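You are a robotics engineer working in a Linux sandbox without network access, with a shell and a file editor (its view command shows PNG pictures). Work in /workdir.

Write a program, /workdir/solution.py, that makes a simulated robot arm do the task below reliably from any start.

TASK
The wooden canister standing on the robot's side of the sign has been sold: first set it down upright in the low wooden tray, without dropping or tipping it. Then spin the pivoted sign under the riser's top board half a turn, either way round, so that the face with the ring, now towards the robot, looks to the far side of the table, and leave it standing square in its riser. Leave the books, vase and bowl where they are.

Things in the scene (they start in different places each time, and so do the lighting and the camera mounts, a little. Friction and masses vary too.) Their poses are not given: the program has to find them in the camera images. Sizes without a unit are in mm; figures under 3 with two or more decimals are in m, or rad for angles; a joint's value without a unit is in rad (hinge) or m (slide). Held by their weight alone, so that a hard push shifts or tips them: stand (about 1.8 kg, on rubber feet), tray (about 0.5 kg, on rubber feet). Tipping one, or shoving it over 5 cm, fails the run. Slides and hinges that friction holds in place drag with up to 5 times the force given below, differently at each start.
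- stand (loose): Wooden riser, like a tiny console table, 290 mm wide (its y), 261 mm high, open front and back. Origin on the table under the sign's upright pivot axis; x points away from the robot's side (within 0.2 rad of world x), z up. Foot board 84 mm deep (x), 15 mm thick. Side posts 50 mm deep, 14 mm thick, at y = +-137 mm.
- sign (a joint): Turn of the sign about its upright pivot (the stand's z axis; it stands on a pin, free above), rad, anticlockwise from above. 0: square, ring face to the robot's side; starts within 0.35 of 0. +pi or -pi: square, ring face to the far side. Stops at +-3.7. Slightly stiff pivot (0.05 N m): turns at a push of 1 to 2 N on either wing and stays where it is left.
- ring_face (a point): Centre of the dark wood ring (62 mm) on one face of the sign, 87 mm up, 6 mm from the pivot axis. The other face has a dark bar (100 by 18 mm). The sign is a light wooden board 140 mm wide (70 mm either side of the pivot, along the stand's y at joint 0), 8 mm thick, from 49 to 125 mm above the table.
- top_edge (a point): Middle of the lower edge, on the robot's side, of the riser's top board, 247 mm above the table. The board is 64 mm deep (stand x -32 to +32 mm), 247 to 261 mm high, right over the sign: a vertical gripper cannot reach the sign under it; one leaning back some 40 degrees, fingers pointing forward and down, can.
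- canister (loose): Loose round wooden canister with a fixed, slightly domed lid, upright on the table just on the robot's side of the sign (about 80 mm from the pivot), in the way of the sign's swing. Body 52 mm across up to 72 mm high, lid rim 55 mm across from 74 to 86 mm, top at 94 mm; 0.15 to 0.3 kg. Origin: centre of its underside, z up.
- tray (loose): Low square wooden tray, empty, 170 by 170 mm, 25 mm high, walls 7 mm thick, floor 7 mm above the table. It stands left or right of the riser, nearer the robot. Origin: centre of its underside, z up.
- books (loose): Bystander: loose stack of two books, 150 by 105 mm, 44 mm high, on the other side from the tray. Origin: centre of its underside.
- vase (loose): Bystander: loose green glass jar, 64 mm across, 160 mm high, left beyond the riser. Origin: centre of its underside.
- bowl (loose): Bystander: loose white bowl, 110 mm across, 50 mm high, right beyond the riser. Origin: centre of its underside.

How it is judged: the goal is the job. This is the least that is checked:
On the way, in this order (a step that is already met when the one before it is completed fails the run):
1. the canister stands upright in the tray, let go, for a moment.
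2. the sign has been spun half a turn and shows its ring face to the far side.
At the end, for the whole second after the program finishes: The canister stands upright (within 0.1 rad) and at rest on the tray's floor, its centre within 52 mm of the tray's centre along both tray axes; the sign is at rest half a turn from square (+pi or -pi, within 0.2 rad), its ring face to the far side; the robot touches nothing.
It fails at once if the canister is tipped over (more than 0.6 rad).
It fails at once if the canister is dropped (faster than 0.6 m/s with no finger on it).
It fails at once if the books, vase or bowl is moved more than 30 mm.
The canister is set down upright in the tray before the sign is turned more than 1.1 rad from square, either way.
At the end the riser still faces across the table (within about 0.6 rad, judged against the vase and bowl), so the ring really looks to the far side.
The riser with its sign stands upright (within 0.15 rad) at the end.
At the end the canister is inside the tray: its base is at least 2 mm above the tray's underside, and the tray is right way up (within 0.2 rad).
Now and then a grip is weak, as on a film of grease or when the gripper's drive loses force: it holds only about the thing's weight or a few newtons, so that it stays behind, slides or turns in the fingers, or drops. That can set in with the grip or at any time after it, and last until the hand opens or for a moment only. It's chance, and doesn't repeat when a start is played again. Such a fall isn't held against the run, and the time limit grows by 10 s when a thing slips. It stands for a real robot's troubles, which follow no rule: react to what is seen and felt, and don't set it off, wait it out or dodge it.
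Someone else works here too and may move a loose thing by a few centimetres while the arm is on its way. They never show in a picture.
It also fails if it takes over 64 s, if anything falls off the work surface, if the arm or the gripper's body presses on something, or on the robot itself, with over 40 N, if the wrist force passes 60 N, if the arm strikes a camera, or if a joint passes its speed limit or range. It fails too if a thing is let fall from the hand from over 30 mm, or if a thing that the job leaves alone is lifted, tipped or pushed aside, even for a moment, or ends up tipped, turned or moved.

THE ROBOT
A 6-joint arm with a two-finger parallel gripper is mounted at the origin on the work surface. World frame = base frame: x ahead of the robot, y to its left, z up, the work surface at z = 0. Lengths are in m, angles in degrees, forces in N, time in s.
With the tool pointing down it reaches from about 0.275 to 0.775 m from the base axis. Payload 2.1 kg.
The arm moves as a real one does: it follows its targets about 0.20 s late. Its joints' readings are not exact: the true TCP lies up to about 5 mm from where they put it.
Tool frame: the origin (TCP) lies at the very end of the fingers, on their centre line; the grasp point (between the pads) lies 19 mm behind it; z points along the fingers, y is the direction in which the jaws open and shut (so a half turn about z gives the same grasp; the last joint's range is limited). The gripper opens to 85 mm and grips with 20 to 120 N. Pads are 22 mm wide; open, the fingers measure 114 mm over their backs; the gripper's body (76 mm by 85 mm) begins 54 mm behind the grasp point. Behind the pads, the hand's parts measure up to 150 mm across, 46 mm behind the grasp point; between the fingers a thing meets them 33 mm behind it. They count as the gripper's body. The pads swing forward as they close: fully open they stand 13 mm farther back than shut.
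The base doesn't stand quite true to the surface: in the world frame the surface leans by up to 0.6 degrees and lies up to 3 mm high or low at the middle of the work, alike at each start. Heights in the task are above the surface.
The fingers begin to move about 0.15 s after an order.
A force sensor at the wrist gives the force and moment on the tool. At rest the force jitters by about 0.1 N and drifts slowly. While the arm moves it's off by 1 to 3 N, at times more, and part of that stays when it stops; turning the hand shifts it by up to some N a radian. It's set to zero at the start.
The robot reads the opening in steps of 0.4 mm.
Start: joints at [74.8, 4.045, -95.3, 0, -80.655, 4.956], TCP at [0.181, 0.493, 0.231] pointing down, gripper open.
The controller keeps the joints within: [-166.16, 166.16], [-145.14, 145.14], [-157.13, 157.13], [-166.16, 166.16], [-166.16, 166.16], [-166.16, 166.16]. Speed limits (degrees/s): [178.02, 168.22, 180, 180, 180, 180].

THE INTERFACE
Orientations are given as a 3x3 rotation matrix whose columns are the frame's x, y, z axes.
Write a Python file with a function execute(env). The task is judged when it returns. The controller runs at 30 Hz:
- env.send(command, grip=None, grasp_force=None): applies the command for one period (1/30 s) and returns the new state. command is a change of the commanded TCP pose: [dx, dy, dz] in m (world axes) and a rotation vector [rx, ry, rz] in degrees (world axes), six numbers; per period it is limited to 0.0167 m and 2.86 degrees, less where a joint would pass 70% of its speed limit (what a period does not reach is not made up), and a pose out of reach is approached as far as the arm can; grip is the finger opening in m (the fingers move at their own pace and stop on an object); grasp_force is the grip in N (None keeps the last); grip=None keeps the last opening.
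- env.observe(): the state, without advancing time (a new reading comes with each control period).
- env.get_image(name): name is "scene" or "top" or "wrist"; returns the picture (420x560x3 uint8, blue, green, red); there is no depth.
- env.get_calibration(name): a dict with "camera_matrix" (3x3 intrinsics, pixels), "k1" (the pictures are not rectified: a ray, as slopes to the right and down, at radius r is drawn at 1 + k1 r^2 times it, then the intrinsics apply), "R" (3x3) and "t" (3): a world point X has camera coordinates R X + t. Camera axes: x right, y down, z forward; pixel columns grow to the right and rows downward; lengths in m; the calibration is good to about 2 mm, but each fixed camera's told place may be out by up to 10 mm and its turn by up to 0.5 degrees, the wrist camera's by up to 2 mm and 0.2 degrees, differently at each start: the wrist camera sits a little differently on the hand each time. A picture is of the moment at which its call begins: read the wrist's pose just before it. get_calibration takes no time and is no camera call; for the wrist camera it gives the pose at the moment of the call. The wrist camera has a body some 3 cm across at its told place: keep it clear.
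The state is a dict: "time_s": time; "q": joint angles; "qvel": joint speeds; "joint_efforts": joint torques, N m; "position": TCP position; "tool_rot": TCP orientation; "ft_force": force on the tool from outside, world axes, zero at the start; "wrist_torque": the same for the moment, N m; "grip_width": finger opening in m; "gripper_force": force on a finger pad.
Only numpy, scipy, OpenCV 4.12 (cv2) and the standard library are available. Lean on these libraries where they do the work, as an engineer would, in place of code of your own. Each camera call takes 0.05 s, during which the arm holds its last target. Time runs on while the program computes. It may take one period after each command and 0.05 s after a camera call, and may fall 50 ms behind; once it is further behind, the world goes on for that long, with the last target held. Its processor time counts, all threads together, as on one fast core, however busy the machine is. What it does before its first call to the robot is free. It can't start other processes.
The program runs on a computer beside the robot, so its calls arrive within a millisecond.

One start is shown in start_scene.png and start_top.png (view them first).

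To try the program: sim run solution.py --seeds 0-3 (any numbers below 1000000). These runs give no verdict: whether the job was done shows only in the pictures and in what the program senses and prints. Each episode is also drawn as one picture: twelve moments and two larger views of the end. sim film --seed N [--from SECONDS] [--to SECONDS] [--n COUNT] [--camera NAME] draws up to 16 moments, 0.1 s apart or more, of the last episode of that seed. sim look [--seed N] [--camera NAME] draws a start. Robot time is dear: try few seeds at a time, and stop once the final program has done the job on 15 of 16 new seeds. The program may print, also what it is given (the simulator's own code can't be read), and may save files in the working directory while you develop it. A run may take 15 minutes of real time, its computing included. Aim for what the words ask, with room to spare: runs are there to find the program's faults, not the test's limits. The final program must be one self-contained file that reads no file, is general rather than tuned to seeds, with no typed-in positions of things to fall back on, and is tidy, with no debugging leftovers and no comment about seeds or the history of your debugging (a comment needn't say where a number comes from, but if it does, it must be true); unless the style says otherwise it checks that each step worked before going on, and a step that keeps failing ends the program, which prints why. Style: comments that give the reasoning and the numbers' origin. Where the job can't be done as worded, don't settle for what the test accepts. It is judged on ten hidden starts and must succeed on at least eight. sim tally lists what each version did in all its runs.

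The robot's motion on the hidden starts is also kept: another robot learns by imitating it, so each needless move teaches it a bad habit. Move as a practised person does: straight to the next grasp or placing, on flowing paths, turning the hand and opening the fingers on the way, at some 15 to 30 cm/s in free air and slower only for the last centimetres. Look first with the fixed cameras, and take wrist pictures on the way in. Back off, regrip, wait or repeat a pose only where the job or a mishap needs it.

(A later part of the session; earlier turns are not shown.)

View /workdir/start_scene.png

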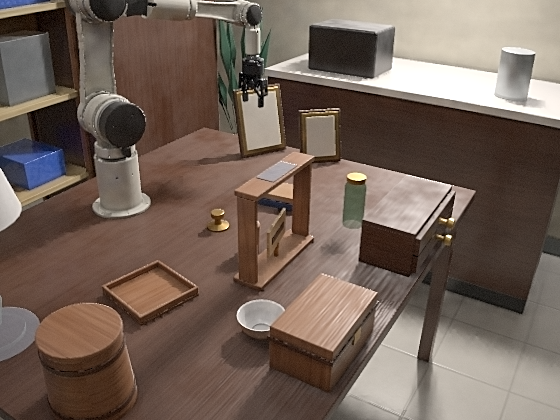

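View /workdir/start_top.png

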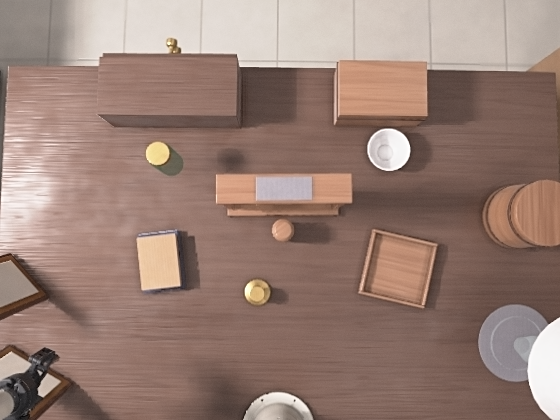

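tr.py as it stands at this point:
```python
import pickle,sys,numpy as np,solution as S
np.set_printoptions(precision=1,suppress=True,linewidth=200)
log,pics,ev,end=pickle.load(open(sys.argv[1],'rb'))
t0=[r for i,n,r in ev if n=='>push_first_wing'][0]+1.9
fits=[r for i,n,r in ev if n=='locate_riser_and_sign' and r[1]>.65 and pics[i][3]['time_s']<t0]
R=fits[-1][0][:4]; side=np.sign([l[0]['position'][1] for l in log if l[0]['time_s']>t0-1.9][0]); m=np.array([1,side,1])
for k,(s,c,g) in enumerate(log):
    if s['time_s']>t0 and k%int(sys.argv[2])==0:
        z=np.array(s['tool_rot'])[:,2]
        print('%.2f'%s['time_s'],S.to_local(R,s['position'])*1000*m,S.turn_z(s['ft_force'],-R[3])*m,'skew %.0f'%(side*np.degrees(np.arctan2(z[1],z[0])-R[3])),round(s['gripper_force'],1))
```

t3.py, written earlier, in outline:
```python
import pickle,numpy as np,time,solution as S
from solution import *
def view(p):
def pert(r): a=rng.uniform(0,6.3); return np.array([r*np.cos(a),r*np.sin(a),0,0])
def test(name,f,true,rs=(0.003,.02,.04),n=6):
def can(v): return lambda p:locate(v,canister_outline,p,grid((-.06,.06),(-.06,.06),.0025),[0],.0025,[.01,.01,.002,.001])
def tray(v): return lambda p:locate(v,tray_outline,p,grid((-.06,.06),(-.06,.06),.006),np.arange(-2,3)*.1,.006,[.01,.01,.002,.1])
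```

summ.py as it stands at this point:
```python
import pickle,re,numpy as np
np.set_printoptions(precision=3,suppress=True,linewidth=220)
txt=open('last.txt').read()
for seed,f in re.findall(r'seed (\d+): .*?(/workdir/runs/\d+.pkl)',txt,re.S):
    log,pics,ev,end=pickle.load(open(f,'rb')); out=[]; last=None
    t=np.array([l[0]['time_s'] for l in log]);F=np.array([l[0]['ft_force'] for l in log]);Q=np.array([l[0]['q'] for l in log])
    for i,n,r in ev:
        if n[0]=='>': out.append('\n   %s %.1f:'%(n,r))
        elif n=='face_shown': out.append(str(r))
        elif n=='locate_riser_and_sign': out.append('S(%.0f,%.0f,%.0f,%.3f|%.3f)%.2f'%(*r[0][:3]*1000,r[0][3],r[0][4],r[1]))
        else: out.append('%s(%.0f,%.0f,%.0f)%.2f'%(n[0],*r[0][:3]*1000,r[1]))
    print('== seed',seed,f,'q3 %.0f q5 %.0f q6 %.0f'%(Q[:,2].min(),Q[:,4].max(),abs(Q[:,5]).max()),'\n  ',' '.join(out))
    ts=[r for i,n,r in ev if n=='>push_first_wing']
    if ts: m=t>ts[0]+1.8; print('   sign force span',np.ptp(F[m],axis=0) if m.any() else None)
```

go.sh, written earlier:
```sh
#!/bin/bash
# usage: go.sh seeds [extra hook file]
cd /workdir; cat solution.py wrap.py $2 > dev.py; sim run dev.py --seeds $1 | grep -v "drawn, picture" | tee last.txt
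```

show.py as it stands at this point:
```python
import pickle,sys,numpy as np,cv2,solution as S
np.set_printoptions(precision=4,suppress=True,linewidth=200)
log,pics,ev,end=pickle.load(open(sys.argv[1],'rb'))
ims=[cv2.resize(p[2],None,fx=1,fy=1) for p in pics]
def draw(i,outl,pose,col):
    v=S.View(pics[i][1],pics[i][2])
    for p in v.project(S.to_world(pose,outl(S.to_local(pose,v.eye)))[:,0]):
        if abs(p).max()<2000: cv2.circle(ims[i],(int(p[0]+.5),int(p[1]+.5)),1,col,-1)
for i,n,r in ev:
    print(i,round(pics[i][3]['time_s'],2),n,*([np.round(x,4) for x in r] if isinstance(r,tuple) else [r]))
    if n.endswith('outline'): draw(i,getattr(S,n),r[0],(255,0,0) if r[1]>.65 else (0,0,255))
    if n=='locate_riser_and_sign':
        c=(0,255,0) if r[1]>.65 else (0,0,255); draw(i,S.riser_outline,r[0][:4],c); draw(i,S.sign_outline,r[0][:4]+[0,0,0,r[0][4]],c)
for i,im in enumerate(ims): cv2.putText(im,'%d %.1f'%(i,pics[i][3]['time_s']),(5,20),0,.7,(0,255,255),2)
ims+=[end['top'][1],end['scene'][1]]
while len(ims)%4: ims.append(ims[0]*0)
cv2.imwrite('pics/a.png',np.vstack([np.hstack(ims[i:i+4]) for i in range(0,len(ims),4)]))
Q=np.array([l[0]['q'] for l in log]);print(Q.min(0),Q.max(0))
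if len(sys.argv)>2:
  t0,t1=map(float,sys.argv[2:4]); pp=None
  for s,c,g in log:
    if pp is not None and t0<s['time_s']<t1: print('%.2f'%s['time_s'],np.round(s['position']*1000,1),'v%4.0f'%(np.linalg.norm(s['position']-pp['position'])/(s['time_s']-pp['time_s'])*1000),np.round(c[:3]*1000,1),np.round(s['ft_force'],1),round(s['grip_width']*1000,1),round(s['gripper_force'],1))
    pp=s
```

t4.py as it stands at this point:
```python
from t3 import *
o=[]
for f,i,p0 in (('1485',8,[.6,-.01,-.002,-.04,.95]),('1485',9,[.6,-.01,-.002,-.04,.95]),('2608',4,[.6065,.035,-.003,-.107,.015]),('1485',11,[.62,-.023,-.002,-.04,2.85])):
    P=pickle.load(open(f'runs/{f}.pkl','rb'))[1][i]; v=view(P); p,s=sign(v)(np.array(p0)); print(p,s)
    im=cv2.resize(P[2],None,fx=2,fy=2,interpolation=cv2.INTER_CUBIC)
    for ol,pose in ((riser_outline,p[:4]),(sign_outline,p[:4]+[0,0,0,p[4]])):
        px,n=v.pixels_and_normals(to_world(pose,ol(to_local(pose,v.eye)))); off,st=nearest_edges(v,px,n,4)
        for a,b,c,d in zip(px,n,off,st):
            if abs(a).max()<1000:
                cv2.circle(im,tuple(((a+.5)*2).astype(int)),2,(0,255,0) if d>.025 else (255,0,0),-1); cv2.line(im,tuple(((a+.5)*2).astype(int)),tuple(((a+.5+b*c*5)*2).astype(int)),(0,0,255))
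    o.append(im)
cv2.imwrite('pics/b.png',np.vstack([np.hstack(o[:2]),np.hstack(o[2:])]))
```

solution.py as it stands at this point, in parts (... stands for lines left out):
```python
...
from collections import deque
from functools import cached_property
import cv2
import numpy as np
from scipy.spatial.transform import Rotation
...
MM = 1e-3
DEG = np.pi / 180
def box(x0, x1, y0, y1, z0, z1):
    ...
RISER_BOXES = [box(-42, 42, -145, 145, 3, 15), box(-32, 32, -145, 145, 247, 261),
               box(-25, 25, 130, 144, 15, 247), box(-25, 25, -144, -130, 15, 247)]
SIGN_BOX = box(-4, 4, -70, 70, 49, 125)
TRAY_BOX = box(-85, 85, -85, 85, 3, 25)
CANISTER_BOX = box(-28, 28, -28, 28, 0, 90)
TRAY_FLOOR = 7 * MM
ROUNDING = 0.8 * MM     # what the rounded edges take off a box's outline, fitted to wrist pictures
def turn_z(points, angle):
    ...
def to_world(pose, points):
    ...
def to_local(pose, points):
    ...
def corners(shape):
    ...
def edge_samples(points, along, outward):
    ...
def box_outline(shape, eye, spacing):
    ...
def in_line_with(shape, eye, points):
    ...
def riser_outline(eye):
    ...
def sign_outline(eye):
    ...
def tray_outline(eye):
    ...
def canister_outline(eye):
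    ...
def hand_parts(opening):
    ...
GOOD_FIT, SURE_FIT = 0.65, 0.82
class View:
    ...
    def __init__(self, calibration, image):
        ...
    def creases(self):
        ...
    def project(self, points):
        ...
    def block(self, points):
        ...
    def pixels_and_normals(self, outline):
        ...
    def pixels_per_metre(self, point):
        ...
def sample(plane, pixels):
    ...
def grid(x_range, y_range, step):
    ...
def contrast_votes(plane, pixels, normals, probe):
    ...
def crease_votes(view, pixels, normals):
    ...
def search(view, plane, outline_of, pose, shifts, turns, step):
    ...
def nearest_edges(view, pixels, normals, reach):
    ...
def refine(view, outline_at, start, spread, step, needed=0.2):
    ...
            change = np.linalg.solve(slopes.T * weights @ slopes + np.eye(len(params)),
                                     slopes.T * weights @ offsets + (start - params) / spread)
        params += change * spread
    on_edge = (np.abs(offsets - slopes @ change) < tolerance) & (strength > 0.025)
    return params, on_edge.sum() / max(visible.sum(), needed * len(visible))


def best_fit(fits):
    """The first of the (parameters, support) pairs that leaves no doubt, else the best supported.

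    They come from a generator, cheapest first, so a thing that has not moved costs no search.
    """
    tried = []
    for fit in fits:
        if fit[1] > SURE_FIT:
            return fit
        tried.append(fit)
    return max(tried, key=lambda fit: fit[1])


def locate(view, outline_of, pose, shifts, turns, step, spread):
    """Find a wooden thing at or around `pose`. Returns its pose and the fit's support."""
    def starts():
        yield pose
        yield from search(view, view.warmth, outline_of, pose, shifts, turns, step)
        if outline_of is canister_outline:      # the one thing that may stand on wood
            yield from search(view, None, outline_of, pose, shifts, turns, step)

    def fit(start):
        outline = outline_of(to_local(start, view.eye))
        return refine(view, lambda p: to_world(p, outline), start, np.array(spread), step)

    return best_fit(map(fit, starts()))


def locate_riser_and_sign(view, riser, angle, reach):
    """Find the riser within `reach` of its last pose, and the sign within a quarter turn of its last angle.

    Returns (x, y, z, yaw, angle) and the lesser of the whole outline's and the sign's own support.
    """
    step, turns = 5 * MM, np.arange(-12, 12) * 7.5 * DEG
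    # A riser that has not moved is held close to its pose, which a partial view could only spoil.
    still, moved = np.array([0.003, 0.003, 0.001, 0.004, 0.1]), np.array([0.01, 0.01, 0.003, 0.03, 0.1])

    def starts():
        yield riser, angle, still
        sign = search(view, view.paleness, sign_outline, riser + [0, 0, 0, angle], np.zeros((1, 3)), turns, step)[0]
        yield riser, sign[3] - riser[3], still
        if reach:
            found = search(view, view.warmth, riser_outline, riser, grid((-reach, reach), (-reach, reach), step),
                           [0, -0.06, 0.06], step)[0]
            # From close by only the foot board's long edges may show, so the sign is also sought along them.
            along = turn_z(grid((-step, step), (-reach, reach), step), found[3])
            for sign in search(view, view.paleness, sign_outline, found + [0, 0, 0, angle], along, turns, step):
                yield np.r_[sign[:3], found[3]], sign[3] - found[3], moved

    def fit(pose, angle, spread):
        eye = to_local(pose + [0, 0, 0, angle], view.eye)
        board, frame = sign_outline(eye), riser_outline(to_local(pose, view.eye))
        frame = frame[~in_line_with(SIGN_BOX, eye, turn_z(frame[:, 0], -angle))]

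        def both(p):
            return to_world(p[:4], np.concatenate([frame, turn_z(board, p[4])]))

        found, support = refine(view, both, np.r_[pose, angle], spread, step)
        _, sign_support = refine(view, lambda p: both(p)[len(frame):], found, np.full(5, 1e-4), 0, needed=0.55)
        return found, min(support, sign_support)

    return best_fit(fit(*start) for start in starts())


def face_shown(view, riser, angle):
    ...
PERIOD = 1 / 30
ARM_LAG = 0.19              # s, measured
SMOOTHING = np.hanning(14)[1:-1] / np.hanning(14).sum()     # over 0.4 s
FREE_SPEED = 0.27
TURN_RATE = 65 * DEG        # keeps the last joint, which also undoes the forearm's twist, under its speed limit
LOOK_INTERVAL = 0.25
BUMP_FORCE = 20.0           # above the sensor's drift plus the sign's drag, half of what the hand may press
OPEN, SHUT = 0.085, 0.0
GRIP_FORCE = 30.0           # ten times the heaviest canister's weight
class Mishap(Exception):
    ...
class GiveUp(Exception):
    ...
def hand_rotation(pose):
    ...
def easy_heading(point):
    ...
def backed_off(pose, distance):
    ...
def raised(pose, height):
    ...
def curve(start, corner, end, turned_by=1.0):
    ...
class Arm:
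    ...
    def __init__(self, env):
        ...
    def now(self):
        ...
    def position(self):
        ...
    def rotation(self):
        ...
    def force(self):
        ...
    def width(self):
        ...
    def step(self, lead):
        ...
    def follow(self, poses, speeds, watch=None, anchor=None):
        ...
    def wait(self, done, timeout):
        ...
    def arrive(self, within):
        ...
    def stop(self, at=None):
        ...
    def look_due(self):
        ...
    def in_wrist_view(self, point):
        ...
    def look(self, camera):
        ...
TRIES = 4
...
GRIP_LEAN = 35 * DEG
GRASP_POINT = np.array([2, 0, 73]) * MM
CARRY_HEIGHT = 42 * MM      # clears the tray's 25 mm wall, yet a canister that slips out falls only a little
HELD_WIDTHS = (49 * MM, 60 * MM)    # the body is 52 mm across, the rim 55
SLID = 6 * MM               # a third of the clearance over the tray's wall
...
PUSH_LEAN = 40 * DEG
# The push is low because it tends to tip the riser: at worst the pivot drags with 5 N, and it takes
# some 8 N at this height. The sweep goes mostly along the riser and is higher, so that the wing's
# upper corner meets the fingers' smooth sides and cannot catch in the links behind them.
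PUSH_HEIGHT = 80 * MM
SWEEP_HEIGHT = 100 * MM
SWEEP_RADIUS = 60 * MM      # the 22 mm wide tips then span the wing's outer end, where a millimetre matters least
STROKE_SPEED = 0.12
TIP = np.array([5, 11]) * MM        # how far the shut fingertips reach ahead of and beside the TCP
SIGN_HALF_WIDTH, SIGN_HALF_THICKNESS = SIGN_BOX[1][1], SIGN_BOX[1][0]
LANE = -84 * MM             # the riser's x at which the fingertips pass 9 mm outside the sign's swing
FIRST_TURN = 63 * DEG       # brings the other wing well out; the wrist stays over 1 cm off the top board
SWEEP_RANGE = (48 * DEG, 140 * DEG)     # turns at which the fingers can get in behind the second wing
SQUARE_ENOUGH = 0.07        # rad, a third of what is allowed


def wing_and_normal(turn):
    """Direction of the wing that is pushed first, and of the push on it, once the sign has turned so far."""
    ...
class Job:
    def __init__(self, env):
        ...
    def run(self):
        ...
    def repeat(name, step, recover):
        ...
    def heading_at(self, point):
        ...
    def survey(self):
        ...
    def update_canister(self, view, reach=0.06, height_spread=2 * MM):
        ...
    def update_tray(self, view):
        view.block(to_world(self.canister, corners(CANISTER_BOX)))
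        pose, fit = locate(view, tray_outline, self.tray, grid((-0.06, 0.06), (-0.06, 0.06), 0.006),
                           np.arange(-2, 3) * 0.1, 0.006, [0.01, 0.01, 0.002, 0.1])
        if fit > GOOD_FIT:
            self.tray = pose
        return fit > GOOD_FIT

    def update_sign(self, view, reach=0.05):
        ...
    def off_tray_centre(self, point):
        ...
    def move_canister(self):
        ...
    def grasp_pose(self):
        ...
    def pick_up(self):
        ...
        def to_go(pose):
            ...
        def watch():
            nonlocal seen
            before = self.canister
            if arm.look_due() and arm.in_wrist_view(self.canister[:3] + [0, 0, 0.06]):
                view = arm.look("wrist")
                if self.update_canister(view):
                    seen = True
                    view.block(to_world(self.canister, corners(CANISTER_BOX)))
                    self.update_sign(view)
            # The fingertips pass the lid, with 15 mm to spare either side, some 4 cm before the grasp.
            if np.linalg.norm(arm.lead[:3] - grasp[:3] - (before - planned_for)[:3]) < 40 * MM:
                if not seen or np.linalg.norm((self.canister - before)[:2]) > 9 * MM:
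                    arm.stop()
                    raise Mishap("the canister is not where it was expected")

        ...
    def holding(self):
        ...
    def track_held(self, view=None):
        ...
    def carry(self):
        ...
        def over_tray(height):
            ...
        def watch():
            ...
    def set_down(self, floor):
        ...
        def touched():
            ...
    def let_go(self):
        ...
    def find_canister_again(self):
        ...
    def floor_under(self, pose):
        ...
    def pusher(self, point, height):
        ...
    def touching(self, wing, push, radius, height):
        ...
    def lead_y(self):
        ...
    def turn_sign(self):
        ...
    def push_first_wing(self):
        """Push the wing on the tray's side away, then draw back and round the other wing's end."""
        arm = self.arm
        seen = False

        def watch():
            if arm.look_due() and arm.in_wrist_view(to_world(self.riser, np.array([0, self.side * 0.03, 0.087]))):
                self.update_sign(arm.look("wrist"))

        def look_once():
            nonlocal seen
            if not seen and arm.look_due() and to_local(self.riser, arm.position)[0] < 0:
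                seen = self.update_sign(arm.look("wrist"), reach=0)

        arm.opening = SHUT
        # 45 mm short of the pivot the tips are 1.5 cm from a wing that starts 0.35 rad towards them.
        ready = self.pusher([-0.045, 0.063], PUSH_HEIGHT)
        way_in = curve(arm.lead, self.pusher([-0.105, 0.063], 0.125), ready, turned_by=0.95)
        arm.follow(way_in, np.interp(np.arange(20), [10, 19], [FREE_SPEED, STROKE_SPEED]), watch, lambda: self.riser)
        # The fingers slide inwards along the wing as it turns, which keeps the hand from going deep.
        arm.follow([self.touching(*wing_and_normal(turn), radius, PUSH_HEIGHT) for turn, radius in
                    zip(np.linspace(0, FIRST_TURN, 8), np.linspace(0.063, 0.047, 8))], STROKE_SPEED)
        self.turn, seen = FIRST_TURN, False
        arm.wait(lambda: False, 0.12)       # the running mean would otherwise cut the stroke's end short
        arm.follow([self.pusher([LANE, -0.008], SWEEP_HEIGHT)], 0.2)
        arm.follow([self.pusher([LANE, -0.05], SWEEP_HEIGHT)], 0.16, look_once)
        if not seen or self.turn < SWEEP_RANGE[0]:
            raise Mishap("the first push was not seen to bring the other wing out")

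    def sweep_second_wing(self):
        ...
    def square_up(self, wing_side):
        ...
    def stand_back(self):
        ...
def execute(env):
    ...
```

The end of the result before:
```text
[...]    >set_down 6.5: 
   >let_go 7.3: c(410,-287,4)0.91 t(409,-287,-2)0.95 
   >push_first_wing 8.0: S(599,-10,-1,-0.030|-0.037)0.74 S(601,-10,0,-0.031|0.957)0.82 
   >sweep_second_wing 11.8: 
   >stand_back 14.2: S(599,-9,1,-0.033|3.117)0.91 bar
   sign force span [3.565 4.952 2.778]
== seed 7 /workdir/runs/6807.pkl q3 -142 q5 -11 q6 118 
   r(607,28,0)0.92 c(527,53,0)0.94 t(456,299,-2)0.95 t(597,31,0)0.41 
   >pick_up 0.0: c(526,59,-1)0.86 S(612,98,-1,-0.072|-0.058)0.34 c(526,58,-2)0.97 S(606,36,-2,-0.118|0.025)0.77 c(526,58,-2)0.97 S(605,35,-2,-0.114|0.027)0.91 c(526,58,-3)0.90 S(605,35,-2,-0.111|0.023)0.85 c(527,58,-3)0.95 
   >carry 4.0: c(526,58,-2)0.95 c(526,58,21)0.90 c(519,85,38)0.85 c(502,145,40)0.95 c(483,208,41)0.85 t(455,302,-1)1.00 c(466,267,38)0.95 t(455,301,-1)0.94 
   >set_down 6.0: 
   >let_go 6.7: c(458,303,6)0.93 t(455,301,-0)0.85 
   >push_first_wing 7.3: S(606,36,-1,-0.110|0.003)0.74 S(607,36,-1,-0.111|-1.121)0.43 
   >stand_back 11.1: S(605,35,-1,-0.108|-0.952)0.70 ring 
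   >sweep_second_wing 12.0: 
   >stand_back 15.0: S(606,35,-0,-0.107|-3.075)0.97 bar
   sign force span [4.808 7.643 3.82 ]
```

```bash
cd /workdir; python3 show.py runs/6807.pkl >/dev/null; python3 - <<'E'
import cv2
a=cv2.imread('pics/a.png'); cv2.imwrite('pics/a.png',a[1260:])
E
python3 tr.py runs/6807.pkl 3 | sed -n '8,25p;35,70p'; python3 tr.py runs/7808.pkl 3 | sed -n '8,50p'; python3 show.py runs/7808.pkl 6.6 7.6 | tail -30 >/tmp/x; python3 show.py runs/6807.pkl 6.3 7.0 | tail -20;  python3 - <<'E'
import cv2
a=cv2.imread('pics/a.png'); cv2.imwrite('pics/a.png',a[1260:])
E
```

View /workdir/pics/a.png

```text
9.97 [-2.1 61.  80.5] [-6.8 -2.1 -1.7] skew 16 1.3
10.07 [ 8.9 57.4 80.4] [-6.7 -1.3 -2.4] skew 16 1.4
10.17 [18.8 51.7 80.4] [-5.7 -1.  -2.2] skew 16 1.5
10.27 [26.8 45.  80.4] [-4.6 -0.5 -2.5] skew 16 1.5
10.37 [30.9 39.5 80.4] [-4.2 -0.7 -2.4] skew 16 1.5
10.47 [28.6 35.3 80.5] [-3.  -0.3 -2.7] skew 16 1.5
10.57 [18.  30.1 81.4] [-4.2 -4.6 -1.5] skew 16 0.0
10.67 [ 2.8 24.2 84.7] [-4.8 -4.4 -1.6] skew 16 0.0
10.77 [-14.2  17.8  88.6] [-4.8 -4.9 -1.6] skew 16 0.0
10.92 [-41.2   7.9  93.8] [-5.3 -4.6 -2.4] skew 16 0.0
11.02 [-54.7   2.8  97.2] [-4.3 -3.9 -1.8] skew 15 0.0
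11.12 [-67.4  -3.2  98.6] [-5.3 -3.7 -2.7] skew 15 0.0
11.22 [-76.7 -12.  100.4] [-6.  -4.7 -1.9] skew 15 0.0
11.32 [-80.8 -24.1 101.8] [-5.  -4.9 -1.8] skew 13 0.0
11.42 [-82.8 -36.1 102.8] [-5.3 -5.  -2.5] skew 12 0.0
11.52 [-83.4 -41.2 106.7] [-5.2 -5.2 -2. ] skew 12 0.0
11.62 [-83.7 -35.7 110.9] [-5.  -5.5 -1.8] skew 12 0.0
11.72 [-83.6 -22.2 113.5] [-5.1 -5.4 -1.3] skew 13 0.0
12.82 [-79.  -25.  107.2] [-4.8 -4.2 -1.6] skew 12 0.0
12.92 [-77.7 -39.7 105.5] [-5.6 -4.  -1.3] skew 11 0.0
13.02 [-76.4 -53.8 102.9] [-4.9 -4.4 -2.1] skew 10 0.0
13.12 [-71.1 -64.4 102. ] [-6.2 -4.9 -1.7] skew 9 0.0
13.22 [-61.2 -70.  101.5] [-5.5 -4.8 -2.4] skew 8 0.0
13.32 [-49.3 -72.  100.5] [-4.7 -5.2 -2.4] skew 8 0.0
13.42 [-39.7 -71.5  99. ] [-4.8 -4.9 -2.1] skew 8 0.0
13.52 [-36.8 -67.9  98. ] [-5.  -5.1 -2.2] skew 8 0.0
13.62 [-39.  -60.3  99.3] [-4.7 -4.6 -2.2] skew 9 0.0
13.72 [-44.5 -50.9 100.4] [-5.3 -7.4 -4.6] skew 10 1.2
13.82 [-50.1 -40.8 100.7] [-4.6 -7.  -3.6] skew 11 1.0
13.92 [-54.2 -29.9 101.1] [-3.2 -6.5 -3.6] skew 12 0.9
14.02 [-57.1 -18.4 101.1] [-2.9 -7.2 -2.3] skew 14 1.1
14.12 [-59.1  -7.  100.8] [-3.5 -6.8 -1.1] skew 15 1.0
14.22 [-59.6   4.2 100.1] [-4.6 -7.3 -1.2] skew 15 1.0
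14.32 [-57.5  15.5  99.8] [-4.8 -7.4 -1.8] skew 16 1.0
14.42 [-53.2  26.3  99.6] [-4.6 -7.2 -1.9] skew 16 1.0
14.52 [-46.9  36.   99.4] [-5.5 -7.3 -1.9] skew 16 1.0
14.62 [-38.9  44.3  99.2] [-5.7 -7.1 -1.9] skew 16 1.0
14.72 [-29.8  50.8  99. ] [-5.9 -6.8 -1. ] skew 16 1.0
14.82 [-21.4  55.3  98.6] [-6.1 -6.7 -0.9] skew 16 1.1
14.92 [-15.9  57.5  98.5] [-6.3 -6.9 -0.9] skew 16 1.1
15.02 [-13.5  58.4  98.8] [-6.8 -6.8 -3.1] skew 16 1.1
15.12 [-12.6  58.7  99.4] [-7.  -5.7 -3.9] skew 16 1.2
15.22 [-12.5  58.9  99.9] [-5.9 -5.4 -3.7] skew 16 0.9
15.32 [-15.9  59.3 101.2] [-3.6 -4.7 -1.7] skew 16 0.0
15.42 [-26.7  59.  102.8] [-4.3 -4.4 -2.3] skew 16 0.0
15.52 [-41.3  59.2 106.5] [-4.8 -4.2 -2.1] skew 16 0.0
15.62 [-57.1  59.6 110.8] [-5.6 -5.1 -2.6] skew 16 0.0
15.72 [-70.1  60.  114.7] [-4.7 -4.8 -2.3] skew 16 0.0
10.63 [-10.1  62.   81. ] [-0.5  0.3  0.6] skew 1 0.0
10.73 [ 1.1 59.5 80.7] [-1.5  1.7  0.1] skew 1 0.7
10.83 [11.9 55.1 80.6] [-1.3  2.2  0.6] skew 0 0.7
10.93 [21.6 48.7 80.6] [-1.3  2.   1. ] skew -0 0.8
11.03 [28.5 42.1 80.3] [-0.8  1.5  1.5] skew -1 0.8
11.13 [30.6 37.4 80.2] [0.3 2.1 0.6] skew -1 0.8
11.23 [25.4 33.4 80.7] [ 0.4 -0.1  0.5] skew -2 0.0
11.33 [13.  28.2 82.9] [-0.1 -0.6  0.4] skew -2 0.0
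11.43 [-2.7 21.8 86.7] [-0.4 -0.5  0.8] skew -3 0.0
11.53 [-20.   15.1  90.4] [-0.3 -0.5  1.3] skew -4 0.0
11.68 [-46.2   5.1  95.6] [-0.9 -0.8  0.5] skew -5 0.0
11.78 [-58.8  -0.1  98.4] [-0.5 -0.2  1.2] skew -6 0.0
11.88 [-71.   -6.8  99.7] [-1.6  0.   1.1] skew -7 0.0
11.98 [-78.2 -17.  101.8] [-1.9  0.3  1.2] skew -8 0.0
12.08 [-80.9 -30.3 102.1] [-1.6 -0.4  1.1] skew -9 0.0
12.18 [-81.5 -44.4 100.4] [-1.7 -0.8  0.5] skew -11 0.0
12.28 [-77.3 -57.  100.4] [-2.  -0.4  0.4] skew -12 0.0
12.38 [-68.7 -65.5 100.7] [-1.8 -0.6  0.9] skew -13 0.0
12.48 [-56.9 -69.5 100.5] [-1.6 -1.1  0.6] skew -13 0.0
12.58 [-44.7 -70.8  99.7] [-1.2 -0.4  0.6] skew -13 0.0
12.68 [-36.9 -69.   98.4] [-1.1 -0.9  0.5] skew -12 0.0
12.78 [-35.9 -63.6  98.5] [-1.4 -0.7  0.7] skew -12 0.0
12.88 [-39.3 -55.8 100.4] [-2.5 -2.5 -0.4] skew -11 0.9
12.98 [-44.7 -46.5 101.5] [-1.7 -1.6 -0.7] skew -10 0.6
13.08 [-49.3 -36.3 102.3] [-0.  -1.1  0.1] skew -9 0.4
13.18 [-53.2 -25.2 102.3] [-0.6 -1.6  0.7] skew -8 0.4
13.28 [-55.9 -13.6 101.8] [-0.4 -1.   0.4] skew -7 0.4
13.38 [-57.1  -1.9 101.5] [-0.4 -1.6  0.5] skew -6 0.5
13.48 [-56.9   9.8 101. ] [-1.1 -2.3  0.8] skew -5 0.5
13.58 [-54.   20.9 100.9] [-0.9 -2.2  0.3] skew -3 0.5
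13.68 [-48.5  31.3 100.9] [-1.  -1.3  0.5] skew -2 0.5
13.78 [-41.3  40.4 100.7] [-1.  -1.5  1. ] skew -1 0.5
13.88 [-32.6  47.9 100.6] [-1.  -1.1  0.9] skew -1 0.5
13.98 [-23.1  53.6 100.3] [-1.3 -1.8  0.6] skew 0 0.4
14.08 [-14.9  57.2  99.8] [-1.1 -0.9  0.5] skew 0 0.4
14.18 [-10.1  58.9  99.6] [-0.9 -1.2  0.7] skew 1 0.4
14.28 [ -8.1  59.5 100. ] [-1.5 -0.7 -0.2] skew 1 0.4
14.38 [ -7.3  59.6 100.7] [-1.2 -0.6 -0. ] skew 1 0.4
14.48 [ -7.8  59.8 101.5] [ 0.3 -0.5  0.6] skew 1 0.0
14.58 [-14.4  59.8 102.1] [ 0.6 -0.4  0.5] skew 1 0.0
14.68 [-26.7  59.9 104.3] [0.4 0.1 0.7] skew 1 0.0
14.78 [-41.9  59.8 108.3] [-0.8 -0.7  0.4] skew 1 0.0
14.88 [-57.5  59.8 112.5] [-0.5 -0.4  0.5] skew 1 0.0
6.34 [468.3 306.3  76.5] v  64 [ 0.   0.  -0.9] [-1.4 -2.5 -1.1] 53.4 31.8
6.38 [468.1 306.6  74.5] v  59 [ 0.   0.  -0.9] [-1.4 -2.9 -1.6] 53.4 31.8
6.41 [467.9 306.8  72.8] v  53 [-0.   0.  -0.8] [-1.3 -3.2 -1.7] 53.4 31.8
6.44 [467.8 307.   71.3] v  45 [ 0.   0.  -0.8] [-1.3 -2.6 -1.4] 53.4 31.8
6.47 [467.7 307.2  70.1] v  37 [ 0.   0.  -0.8] [-1.4 -2.8 -1.1] 53.4 31.8
6.51 [467.7 307.4  69.1] v  31 [ 0.   0.  -0.8] [-1.6 -2.9 -1.4] 53.4 31.8
6.54 [467.7 307.5  68.2] v  28 [ 0.   0.  -0.8] [-1.1 -2.8 -1.7] 53.4 31.8
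6.58 [467.8 307.6  67.4] v  25 [ 0.   0.  -0.8] [-1.2 -2.8 -1.3] 53.4 31.8
6.61 [467.8 307.6  66.5] v  25 [ 0.   0.  -0.8] [-1.1 -3.  -0.7] 53.4 31.8
6.64 [467.9 307.7  65.7] v  24 [ 0.   0.  -0.7] [-1.9 -3.5  0.3] 53.4 32.1
6.67 [468.4 308.2  65.6] v  22 [ 0.   0.  -0.6] [-4.4 -6.4 16.9] 53.4 33.1
6.71 [468.9 308.7  65.6] v  22 [1.1 0.6 5.7] [-4.1 -6.3 19.4] 53.4 33.3
6.74 [469.3 309.2  65.5] v  18 [0. 0. 0.] [-5.7 -7.7 25.3] 53.4 33.7
6.78 [469.5 309.3  65.6] v  10 [ 0.  0. -0.] [-6.  -6.9 23.3] 53.4 33.5
6.81 [469.6 309.3  65.6] v   2 [ 0.   0.  -0.1] [-4.7 -4.2 14.4] 53.4 32.9
6.84 [469.4 309.1  65.4] v  12 [ 0.   0.  -0.3] [-1.3 -2.9  0.7] 54.8 0.1
6.88 [468.9 308.3  64.9] v  31 [ 0.   0.  -0.3] [-1.4 -3.5  0.7] 59.1 0.0
6.91 [468.6 308.   64.6] v  16 [ 0.  0. -0.] [-1.4 -2.8  0.9] 64.1 0.0
6.94 [468.5 307.8  64.4] v   7 [-0. -0.  0.] [-1.4 -3.2  1. ] 68.7 0.0
6.97 [468.5 307.8  64.4] v   1 [-0.1 -0.1  0.2] [-1.4 -3.   1.2] 73.3 0.0
```

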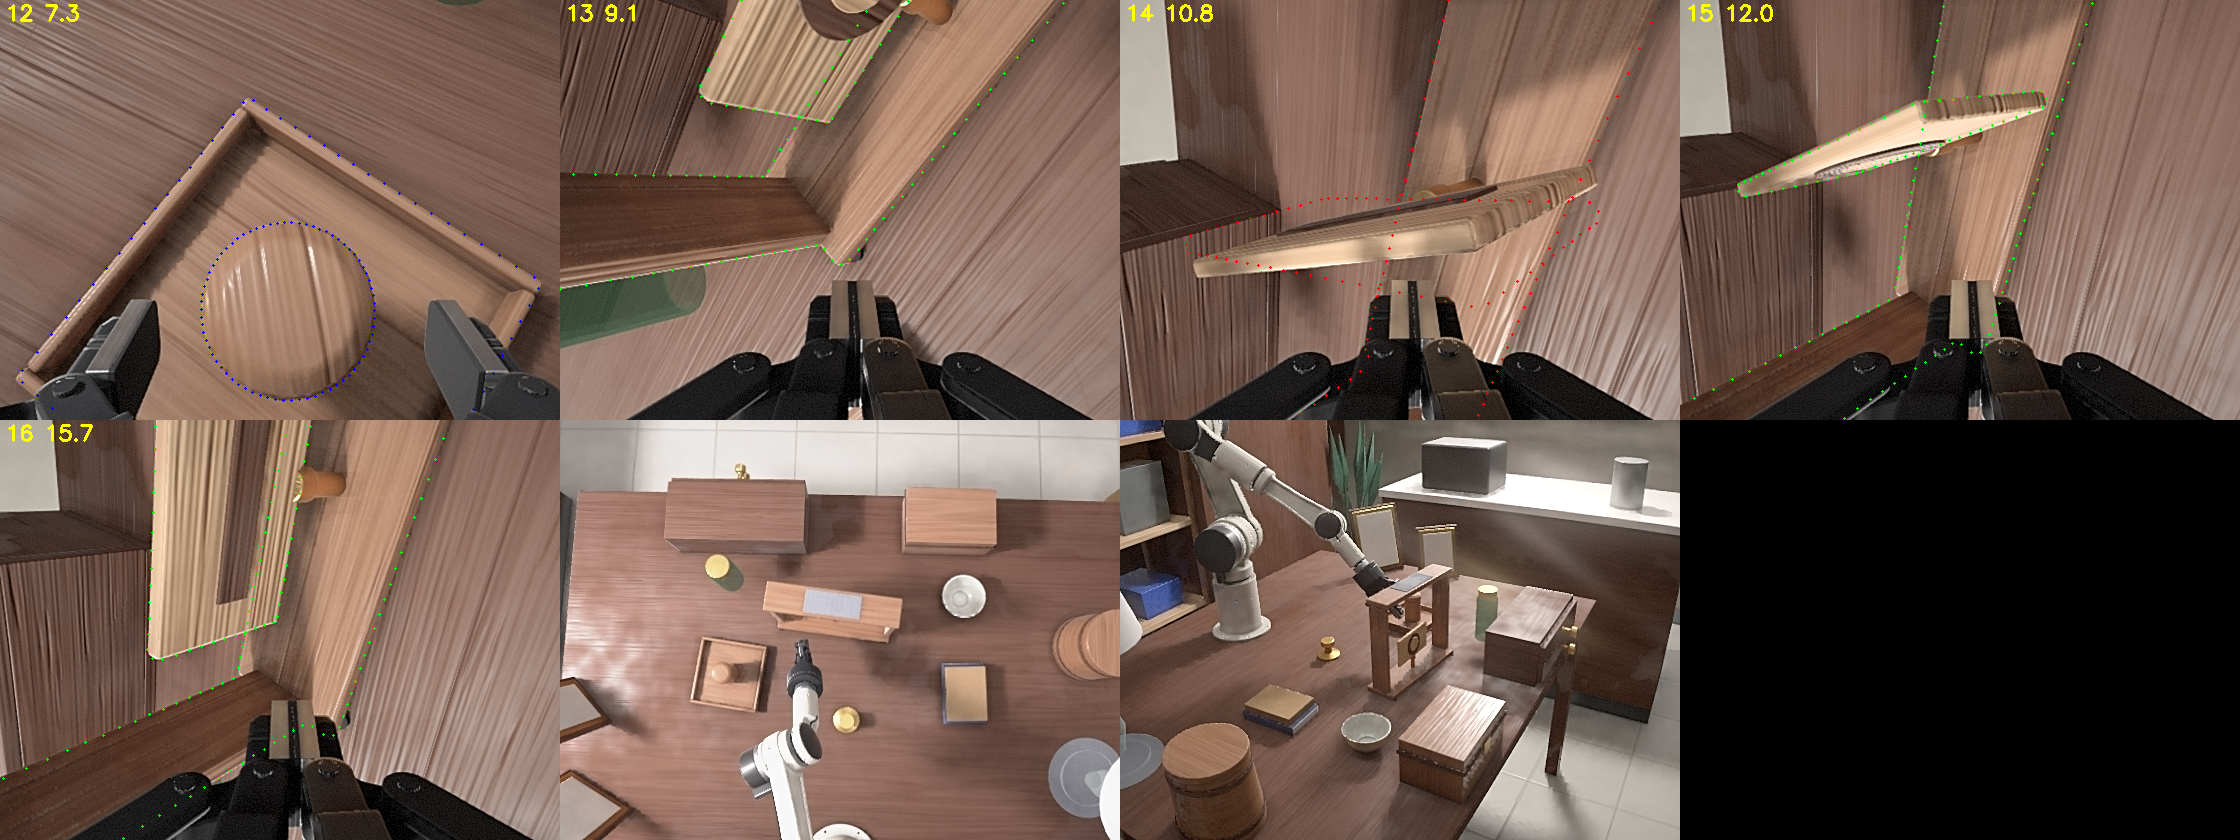

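```bash
cd /workdir; python3 - <<'E'
s=open('solution.py').read()
def rep(a,b):
    global s
    assert a in s,a
    s=s.replace(a,b)
rep("TIP = np.array([5, 11]) * MM        # how far the shut fingertips reach ahead of and beside the TCP","TIP = np.array([2.5, 10]) * MM      # the shut fingertips' reach ahead of and beside the TCP, from trial pushes")
rep("FIRST_TURN = 63","FIRST_TURN = 61")
rep("needed=0.55","needed=0.45")
rep('''        sign = search(view, view.paleness, sign_outline, riser + [0, 0, 0, angle], np.zeros((1, 3)), turns, step)[0]
        yield riser, sign[3] - riser[3], still
''','''        # Seen edge-on from close by, the sign's outline changes fast with its angle: fine steps near the expected.
        for turns in (np.arange(-7, 8) * 2 * DEG, half_turn):
            for sign in search(view, view.paleness, sign_outline, riser + [0, 0, 0, angle], np.zeros((1, 3)), turns, step):
                yield riser, sign[3] - riser[3], still
''')
rep("step, turns = 5 * MM,","step, half_turn = 5 * MM,");rep("along, turns, step)","along, half_turn, step)")
rep('''def best_fit(fits):''','''def best_fit(fits, sure=SURE_FIT):''');rep("fit[1] > SURE_FIT","fit[1] > sure")
rep('''    return best_fit(map(fit, starts()))''','''    # The shadow of the tray's wall can pass for the wall, so there only a full fit ends the search.
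    return best_fit(map(fit, starts()), 0.96 if outline_of is tray_outline else SURE_FIT)''')
rep('''                    view.block(to_world(self.canister, corners(CANISTER_BOX)))
                    self.update_sign(view)
''','''                    if arm.in_wrist_view(self.riser[:3] + [0, 0, 0.06]):
                        view.block(to_world(self.canister, corners(CANISTER_BOX)))
                        self.update_sign(view)
''')
rep("self.turn, seen = FIRST_TURN, False","self.turn, seen = FIRST_TURN - 4 * DEG, False       # the running mean rounds the stroke's end off")
rep("arm.wait(lambda: False, 0.12)       # the running mean would otherwise cut the stroke's end short","arm.wait(lambda: False, 0.12)")
open('solution.py','w').write(s)
E
cat > t6.py <<'E'
from t3 import *
for f,i,p in (('6807',14,[.606,.036,-.001,-.11,-1.0]),('7808',14,[.599,-.01,-.001,-.03,1.0]),('1485',8,[.6,-.011,-.0,-.04,.95]),('4507',18,[.606,.035,-.002,-.105,-.95]),('4507',19,[.606,.035,-.002,-.105,-.95])):
    P=pickle.load(open(f'runs/{f}.pkl','rb'))[1][i]; v=view(P); print(P[3]['time_s'],[ (np.round(r[0][4],3),round(r[1],2)) for r in [locate_riser_and_sign(v,np.array(p[:4]),p[4]+d,0) for d in (-.1,0,.1)]])
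E
python3 t6.py; ./go.sh 0-5; python3 summ.py
```

```text
10.8333 [(np.float64(-0.949), np.float64(0.91)), (np.float64(-0.95), np.float64(0.88)), (np.float64(-0.949), np.float64(0.89))]
9.7333 [(np.float64(-0.029), np.float64(0.9)), (np.float64(-0.03), np.float64(0.9)), (np.float64(-0.031), np.float64(0.9))]
11.2 [(np.float64(0.84), np.float64(0.94)), (np.float64(0.84), np.float64(0.93)), (np.float64(0.84), np.float64(0.94))]
9.9417 [(np.float64(0.006), np.float64(0.89)), (np.float64(0.006), np.float64(0.88)), (np.float64(0.008), np.float64(0.88))]
11.5583 [(np.float64(-0.814), np.float64(0.72)), (np.float64(-0.814), np.float64(0.7)), (np.float64(-0.835), np.float64(0.61))]
seed 0: ran (16.62 s, 0.3 s of it while the program computed)
  peaks (forces smoothed over 0.04 s; joint_speed as a share of its limit): {'wrist_N': 12.06, 'joint_speed': 0.34}
  printed:
    The canister stands in the tray and the sign shows its ring to the far side.
    /workdir/runs/9770.pkl
seed 1: ran (14.88 s, 0.9 s of it while the program computed)
  peaks (forces smoothed over 0.04 s; joint_speed as a share of its limit): {'wrist_N': 15.81, 'joint_speed': 0.33}
  printed:
    While trying to turn the sign: the first push was not seen to bring the other wing out.
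    While trying to turn the sign: the wrist camera does not show the sign.
    While trying to turn the sign: the wrist camera does not show the sign.
    While trying to turn the sign: the wrist camera does not show the sign.
    Giving up: 4 tries to turn the sign failed, as told above.
    /workdir/runs/8771.pkl
seed 2: ran (16.32 s, 0.27 s of it while the program computed)
  peaks (forces smoothed over 0.04 s; joint_speed as a share of its limit): {'wrist_N': 19.66, 'joint_speed': 0.32}; upsets: ['tray was moved 19 mm at 5.7 s']
  printed:
    The canister stands in the tray and the sign shows its ring to the far side.
    /workdir/runs/11774.pkl
seed 3: ran (18.74 s, 0.78 s of it while the program computed)
  peaks (forces smoothed over 0.04 s; joint_speed as a share of its limit): {'wrist_N': 12.87, 'joint_speed': 0.35}; upsets: ['tray was moved 25 mm at 3.1 s']
  printed:
    While trying to turn the sign: the first push was not seen to bring the other wing out.
    The canister stands in the tray and the sign shows its ring to the far side.
    /workdir/runs/10772.pkl
seed 4: ran (16.08 s, 0.27 s of it while the program computed)
  peaks (forces smoothed over 0.04 s; joint_speed as a share of its limit): {'wrist_N': 23.86, 'joint_speed': 0.35}
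  printed:
    The canister stands in the tray and the sign shows its ring to the far side.
    /workdir/runs/12368.pkl
seed 5: ran (21.12 s, 0.72 s of it while the program computed)
  peaks (forces smoothed over 0.04 s; joint_speed as a share of its limit): {'wrist_N': 6.62, 'joint_speed': 0.33}
  printed:
    While trying to put the canister in the tray: the grip on the canister is failing.
    The canister stands in the tray and the sign shows its ring to the far side.
    /workdir/runs/13372.pkl
6 run
== seed 0 /workdir/runs/9770.pkl q3 -143 q5 -12 q6 91 
   r(615,-19,0)0.97 c(542,14,0)0.97 t(606,-14,0)0.33 t(466,-306,0)1.00 
   >pick_up 0.0: c(533,16,-1)0.85 c(533,15,-2)0.83 S(604,-15,-0,-0.186|0.104)0.86 c(533,14,-2)0.92 S(604,-16,0,-0.185|0.106)0.84 c(533,14,-3)0.89 S(604,-17,0,-0.185|0.104)0.87 c(534,13,-3)0.76 
   >carry 4.2: c(533,13,-3)0.76 c(533,12,20)0.81 c(521,-13,37)0.80 c(498,-71,40)0.95 c(480,-133,40)0.95 c(470,-197,42)0.90 t(459,-304,0)1.00 c(468,-260,42)0.85 t(460,-304,-1)0.86 
   >set_down 6.6: 
   >let_go 7.4: c(460,-304,5)0.65 t(460,-305,-4)0.97 
   >push_first_wing 8.1: S(605,-16,-1,-0.179|0.101)0.93 S(607,-17,-0,-0.179|0.907)1.00 
   >sweep_second_wing 12.0: 
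   >stand_back 14.4: S(606,-16,0,-0.181|3.142)0.96 bar
   sign force span [ 6.617 12.605  5.27 ]
== seed 1 /workdir/runs/8771.pkl q3 -143 q5 -12 q6 99 
   r(595,48,0)0.99 c(515,32,0)1.00 t(436,307,0)1.00 t(587,39,0)0.41 
   >pick_up 0.0: c(518,23,-1)0.93 S(597,50,0,0.181|0.929)0.39 c(519,22,-2)0.99 S(595,48,0,0.183|-0.084)0.31 c(519,22,-3)0.99 S(597,41,-1,0.180|0.181)0.53 c(519,21,-3)0.99 S(595,44,0,0.184|0.088)0.45 c(519,21,-3)0.98 S(595,46,0,0.184|0.081)0.60 c(520,21,-3)0.95 
   >carry 4.5: c(519,21,-3)0.90 c(519,21,20)0.90 c(507,46,38)0.85 c(484,104,40)0.90 c(463,166,41)1.00 c(450,229,42)0.90 t(439,292,0)1.00 c(442,283,39)0.90 t(440,292,0)1.00 
   >set_down 6.8: 
   >let_go 7.4: c(442,293,6)0.84 t(440,292,0)0.97 
   >push_first_wing 8.1: S(591,78,-0,0.194|0.116)0.69 S(593,74,-1,0.192|0.073)0.79 S(598,74,-0,0.191|-1.900)0.43 
   >stand_back 12.2: S(593,75,-0,0.192|-0.241)0.56 
   >stand_back 13.1: S(594,78,-1,0.192|-0.250)0.50 
   >stand_back 13.2: S(598,58,-2,0.139|0.303)0.55
   sign force span [8.081 9.618 5.61 ]
== seed 2 /workdir/runs/11774.pkl q3 -146 q5 -12 q6 92 
   r(596,-16,0)0.95 c(519,8,0)1.00 t(417,344,-0)0.39 t(445,-295,-4)1.00 
   >pick_up 0.0: c(507,7,-1)0.86 c(506,7,-2)0.96 S(585,-14,-4,-0.157|-0.310)0.74 c(507,7,-3)0.94 S(585,-14,-4,-0.155|-0.288)0.77 c(507,7,-4)0.92 S(585,-14,-4,-0.154|-0.284)0.90 c(508,6,-4)0.86 
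   >carry 4.2: c(507,6,-4)0.86 c(506,6,19)0.95 c(496,-20,36)0.95 c(475,-78,38)0.95 c(458,-141,38)0.95 c(450,-205,39)0.90 t(451,-302,-4)1.00 c(449,-266,36)0.85 t(452,-303,-5)1.00 
   >set_down 6.5: 
   >let_go 7.2: c(453,-303,1)0.91 t(452,-302,-5)1.00 
   >push_first_wing 7.9: S(585,-15,-4,-0.155|-0.263)0.87 S(586,-15,-2,-0.155|0.959)0.85 
   >sweep_second_wing 11.7: 
   >stand_back 14.1: S(586,-16,-2,-0.157|3.172)0.94 bar
   sign force span [4.207 7.357 3.461]
== seed 3 /workdir/runs/10772.pkl q3 -147 q5 -12 q6 91 
   r(578,-28,0)0.94 c(494,-32,0)1.00 t(556,-24,0)0.40 t(437,-306,0)1.00 
   >pick_up 0.0: c(491,-23,-1)0.93 c(490,-24,-2)0.99 S(574,27,-1,0.040|0.105)0.52 c(490,-24,-2)1.00 S(573,31,-1,0.040|-0.132)0.45 c(491,-25,-3)1.00 S(569,28,-3,0.043|0.215)0.44 c(491,-25,-3)0.98 S(575,-28,-0,0.034|0.159)0.55 c(491,-25,-3)0.95 
   >carry 4.5: c(491,-26,-2)0.95 c(490,-26,20)0.95 c(486,-53,38)0.90 c(472,-114,40)0.95 c(459,-177,41)0.90 c(448,-241,42)0.95 t(423,-272,0)1.00 c(439,-289,36)0.95 t(422,-273,-0)0.96 
   >set_down 7.0: 
   >let_go 7.8: c(422,-274,6)0.70 t(422,-273,-2)0.89 
   >push_first_wing 8.4: S(577,-21,-0,0.034|0.157)0.62 S(577,-28,-0,0.033|1.025)0.55 S(579,-26,-0,0.032|0.766)0.44 
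   >stand_back 12.4: S(572,-19,1,0.040|0.856)0.80 ring 
   >sweep_second_wing 13.3: 
   >stand_back 16.5: S(572,-17,0,0.041|3.092)0.90 bar
   sign force span [4.    6.386 3.276]
== seed 4 /workdir/runs/12368.pkl q3 -140 q5 -11 q6 117 
   r(621,0,-0)0.91 c(542,11,-0)0.99 t(459,304,-4)1.00 t(447,-262,-0)0.38 
   >pick_up 0.0: c(547,13,-3)0.92 c(547,12,-4)1.00 S(625,4,0,-0.177|-0.104)0.69 c(547,12,-4)0.92 S(626,5,-4,-0.163|-0.183)0.88 c(548,11,-5)0.99 S(626,4,-4,-0.162|-0.185)0.90 c(549,11,-5)0.95 
   >carry 4.2: c(548,11,-4)0.95 c(547,11,18)0.90 c(540,38,36)0.90 c(522,98,38)0.95 c(503,161,38)0.95 c(484,223,39)0.90 t(462,304,-4)0.96 c(467,279,36)0.90 t(462,303,-3)0.97 
   >set_down 6.5: 
   >let_go 7.1: c(464,304,4)0.98 t(461,303,-2)0.97 
   >push_first_wing 7.8: S(626,4,-3,-0.163|-0.196)0.90 S(627,4,-4,-0.163|-0.977)0.79 
   >sweep_second_wing 11.5: 
   >stand_back 13.9: S(626,4,-3,-0.164|-3.165)0.96 bar
   sign force span [3.592 5.381 2.65 ]
== seed 5 /workdir/runs/13372.pkl q3 -145 q5 -12 q6 91 
   r(619,23,0)0.95 c(534,28,0)0.99 t(610,19,0)0.50 t(434,-287,0)1.00 
   >pick_up 0.0: c(535,30,-2)0.90 c(535,29,-2)0.94 S(615,26,0,-0.096|-0.923)0.37 c(535,29,-2)0.94 S(616,26,-0,-0.093|-1.008)0.44 c(535,29,-3)0.96 S(617,32,0,-0.080|0.444)0.41 c(535,29,-3)0.94 S(616,25,0,-0.094|-0.745)0.47 c(536,28,-3)1.00 
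   >carry 4.4: 
   >find_canister_again 4.7: c(535,28,-1)0.95 
   >set_down 4.9: 
   >let_go 5.7: c(536,28,-3)0.96 t(434,-287,0)0.00 
   >pick_up 6.7: c(536,28,-3)0.99 S(623,41,-1,-0.125|0.626)0.36 c(536,28,-3)0.96 S(618,44,0,-0.081|0.255)0.39 c(536,28,-4)0.95 S(616,18,0,-0.080|-1.246)0.45 c(537,27,-4)0.95 
   >carry 8.6: c(536,27,-3)0.95 c(536,26,19)0.75 c(527,0,37)0.90 c(507,-59,39)0.95 c(486,-120,39)0.90 c(466,-182,40)0.95 c(447,-243,41)0.95 t(437,-286,-1)0.88 
   >set_down 11.0: 
   >let_go 11.8: c(437,-285,6)0.83 t(437,-288,-2)0.85 
   >push_first_wing 12.5: S(618,30,-0,-0.097|-0.321)0.45 S(618,28,0,-0.097|0.868)0.74 
   >sweep_second_wing 16.4: 
   >stand_back 18.9: S(618,30,-1,-0.096|3.130)0.91 bar
   sign force span [ 8.297 11.473  5.461]
```

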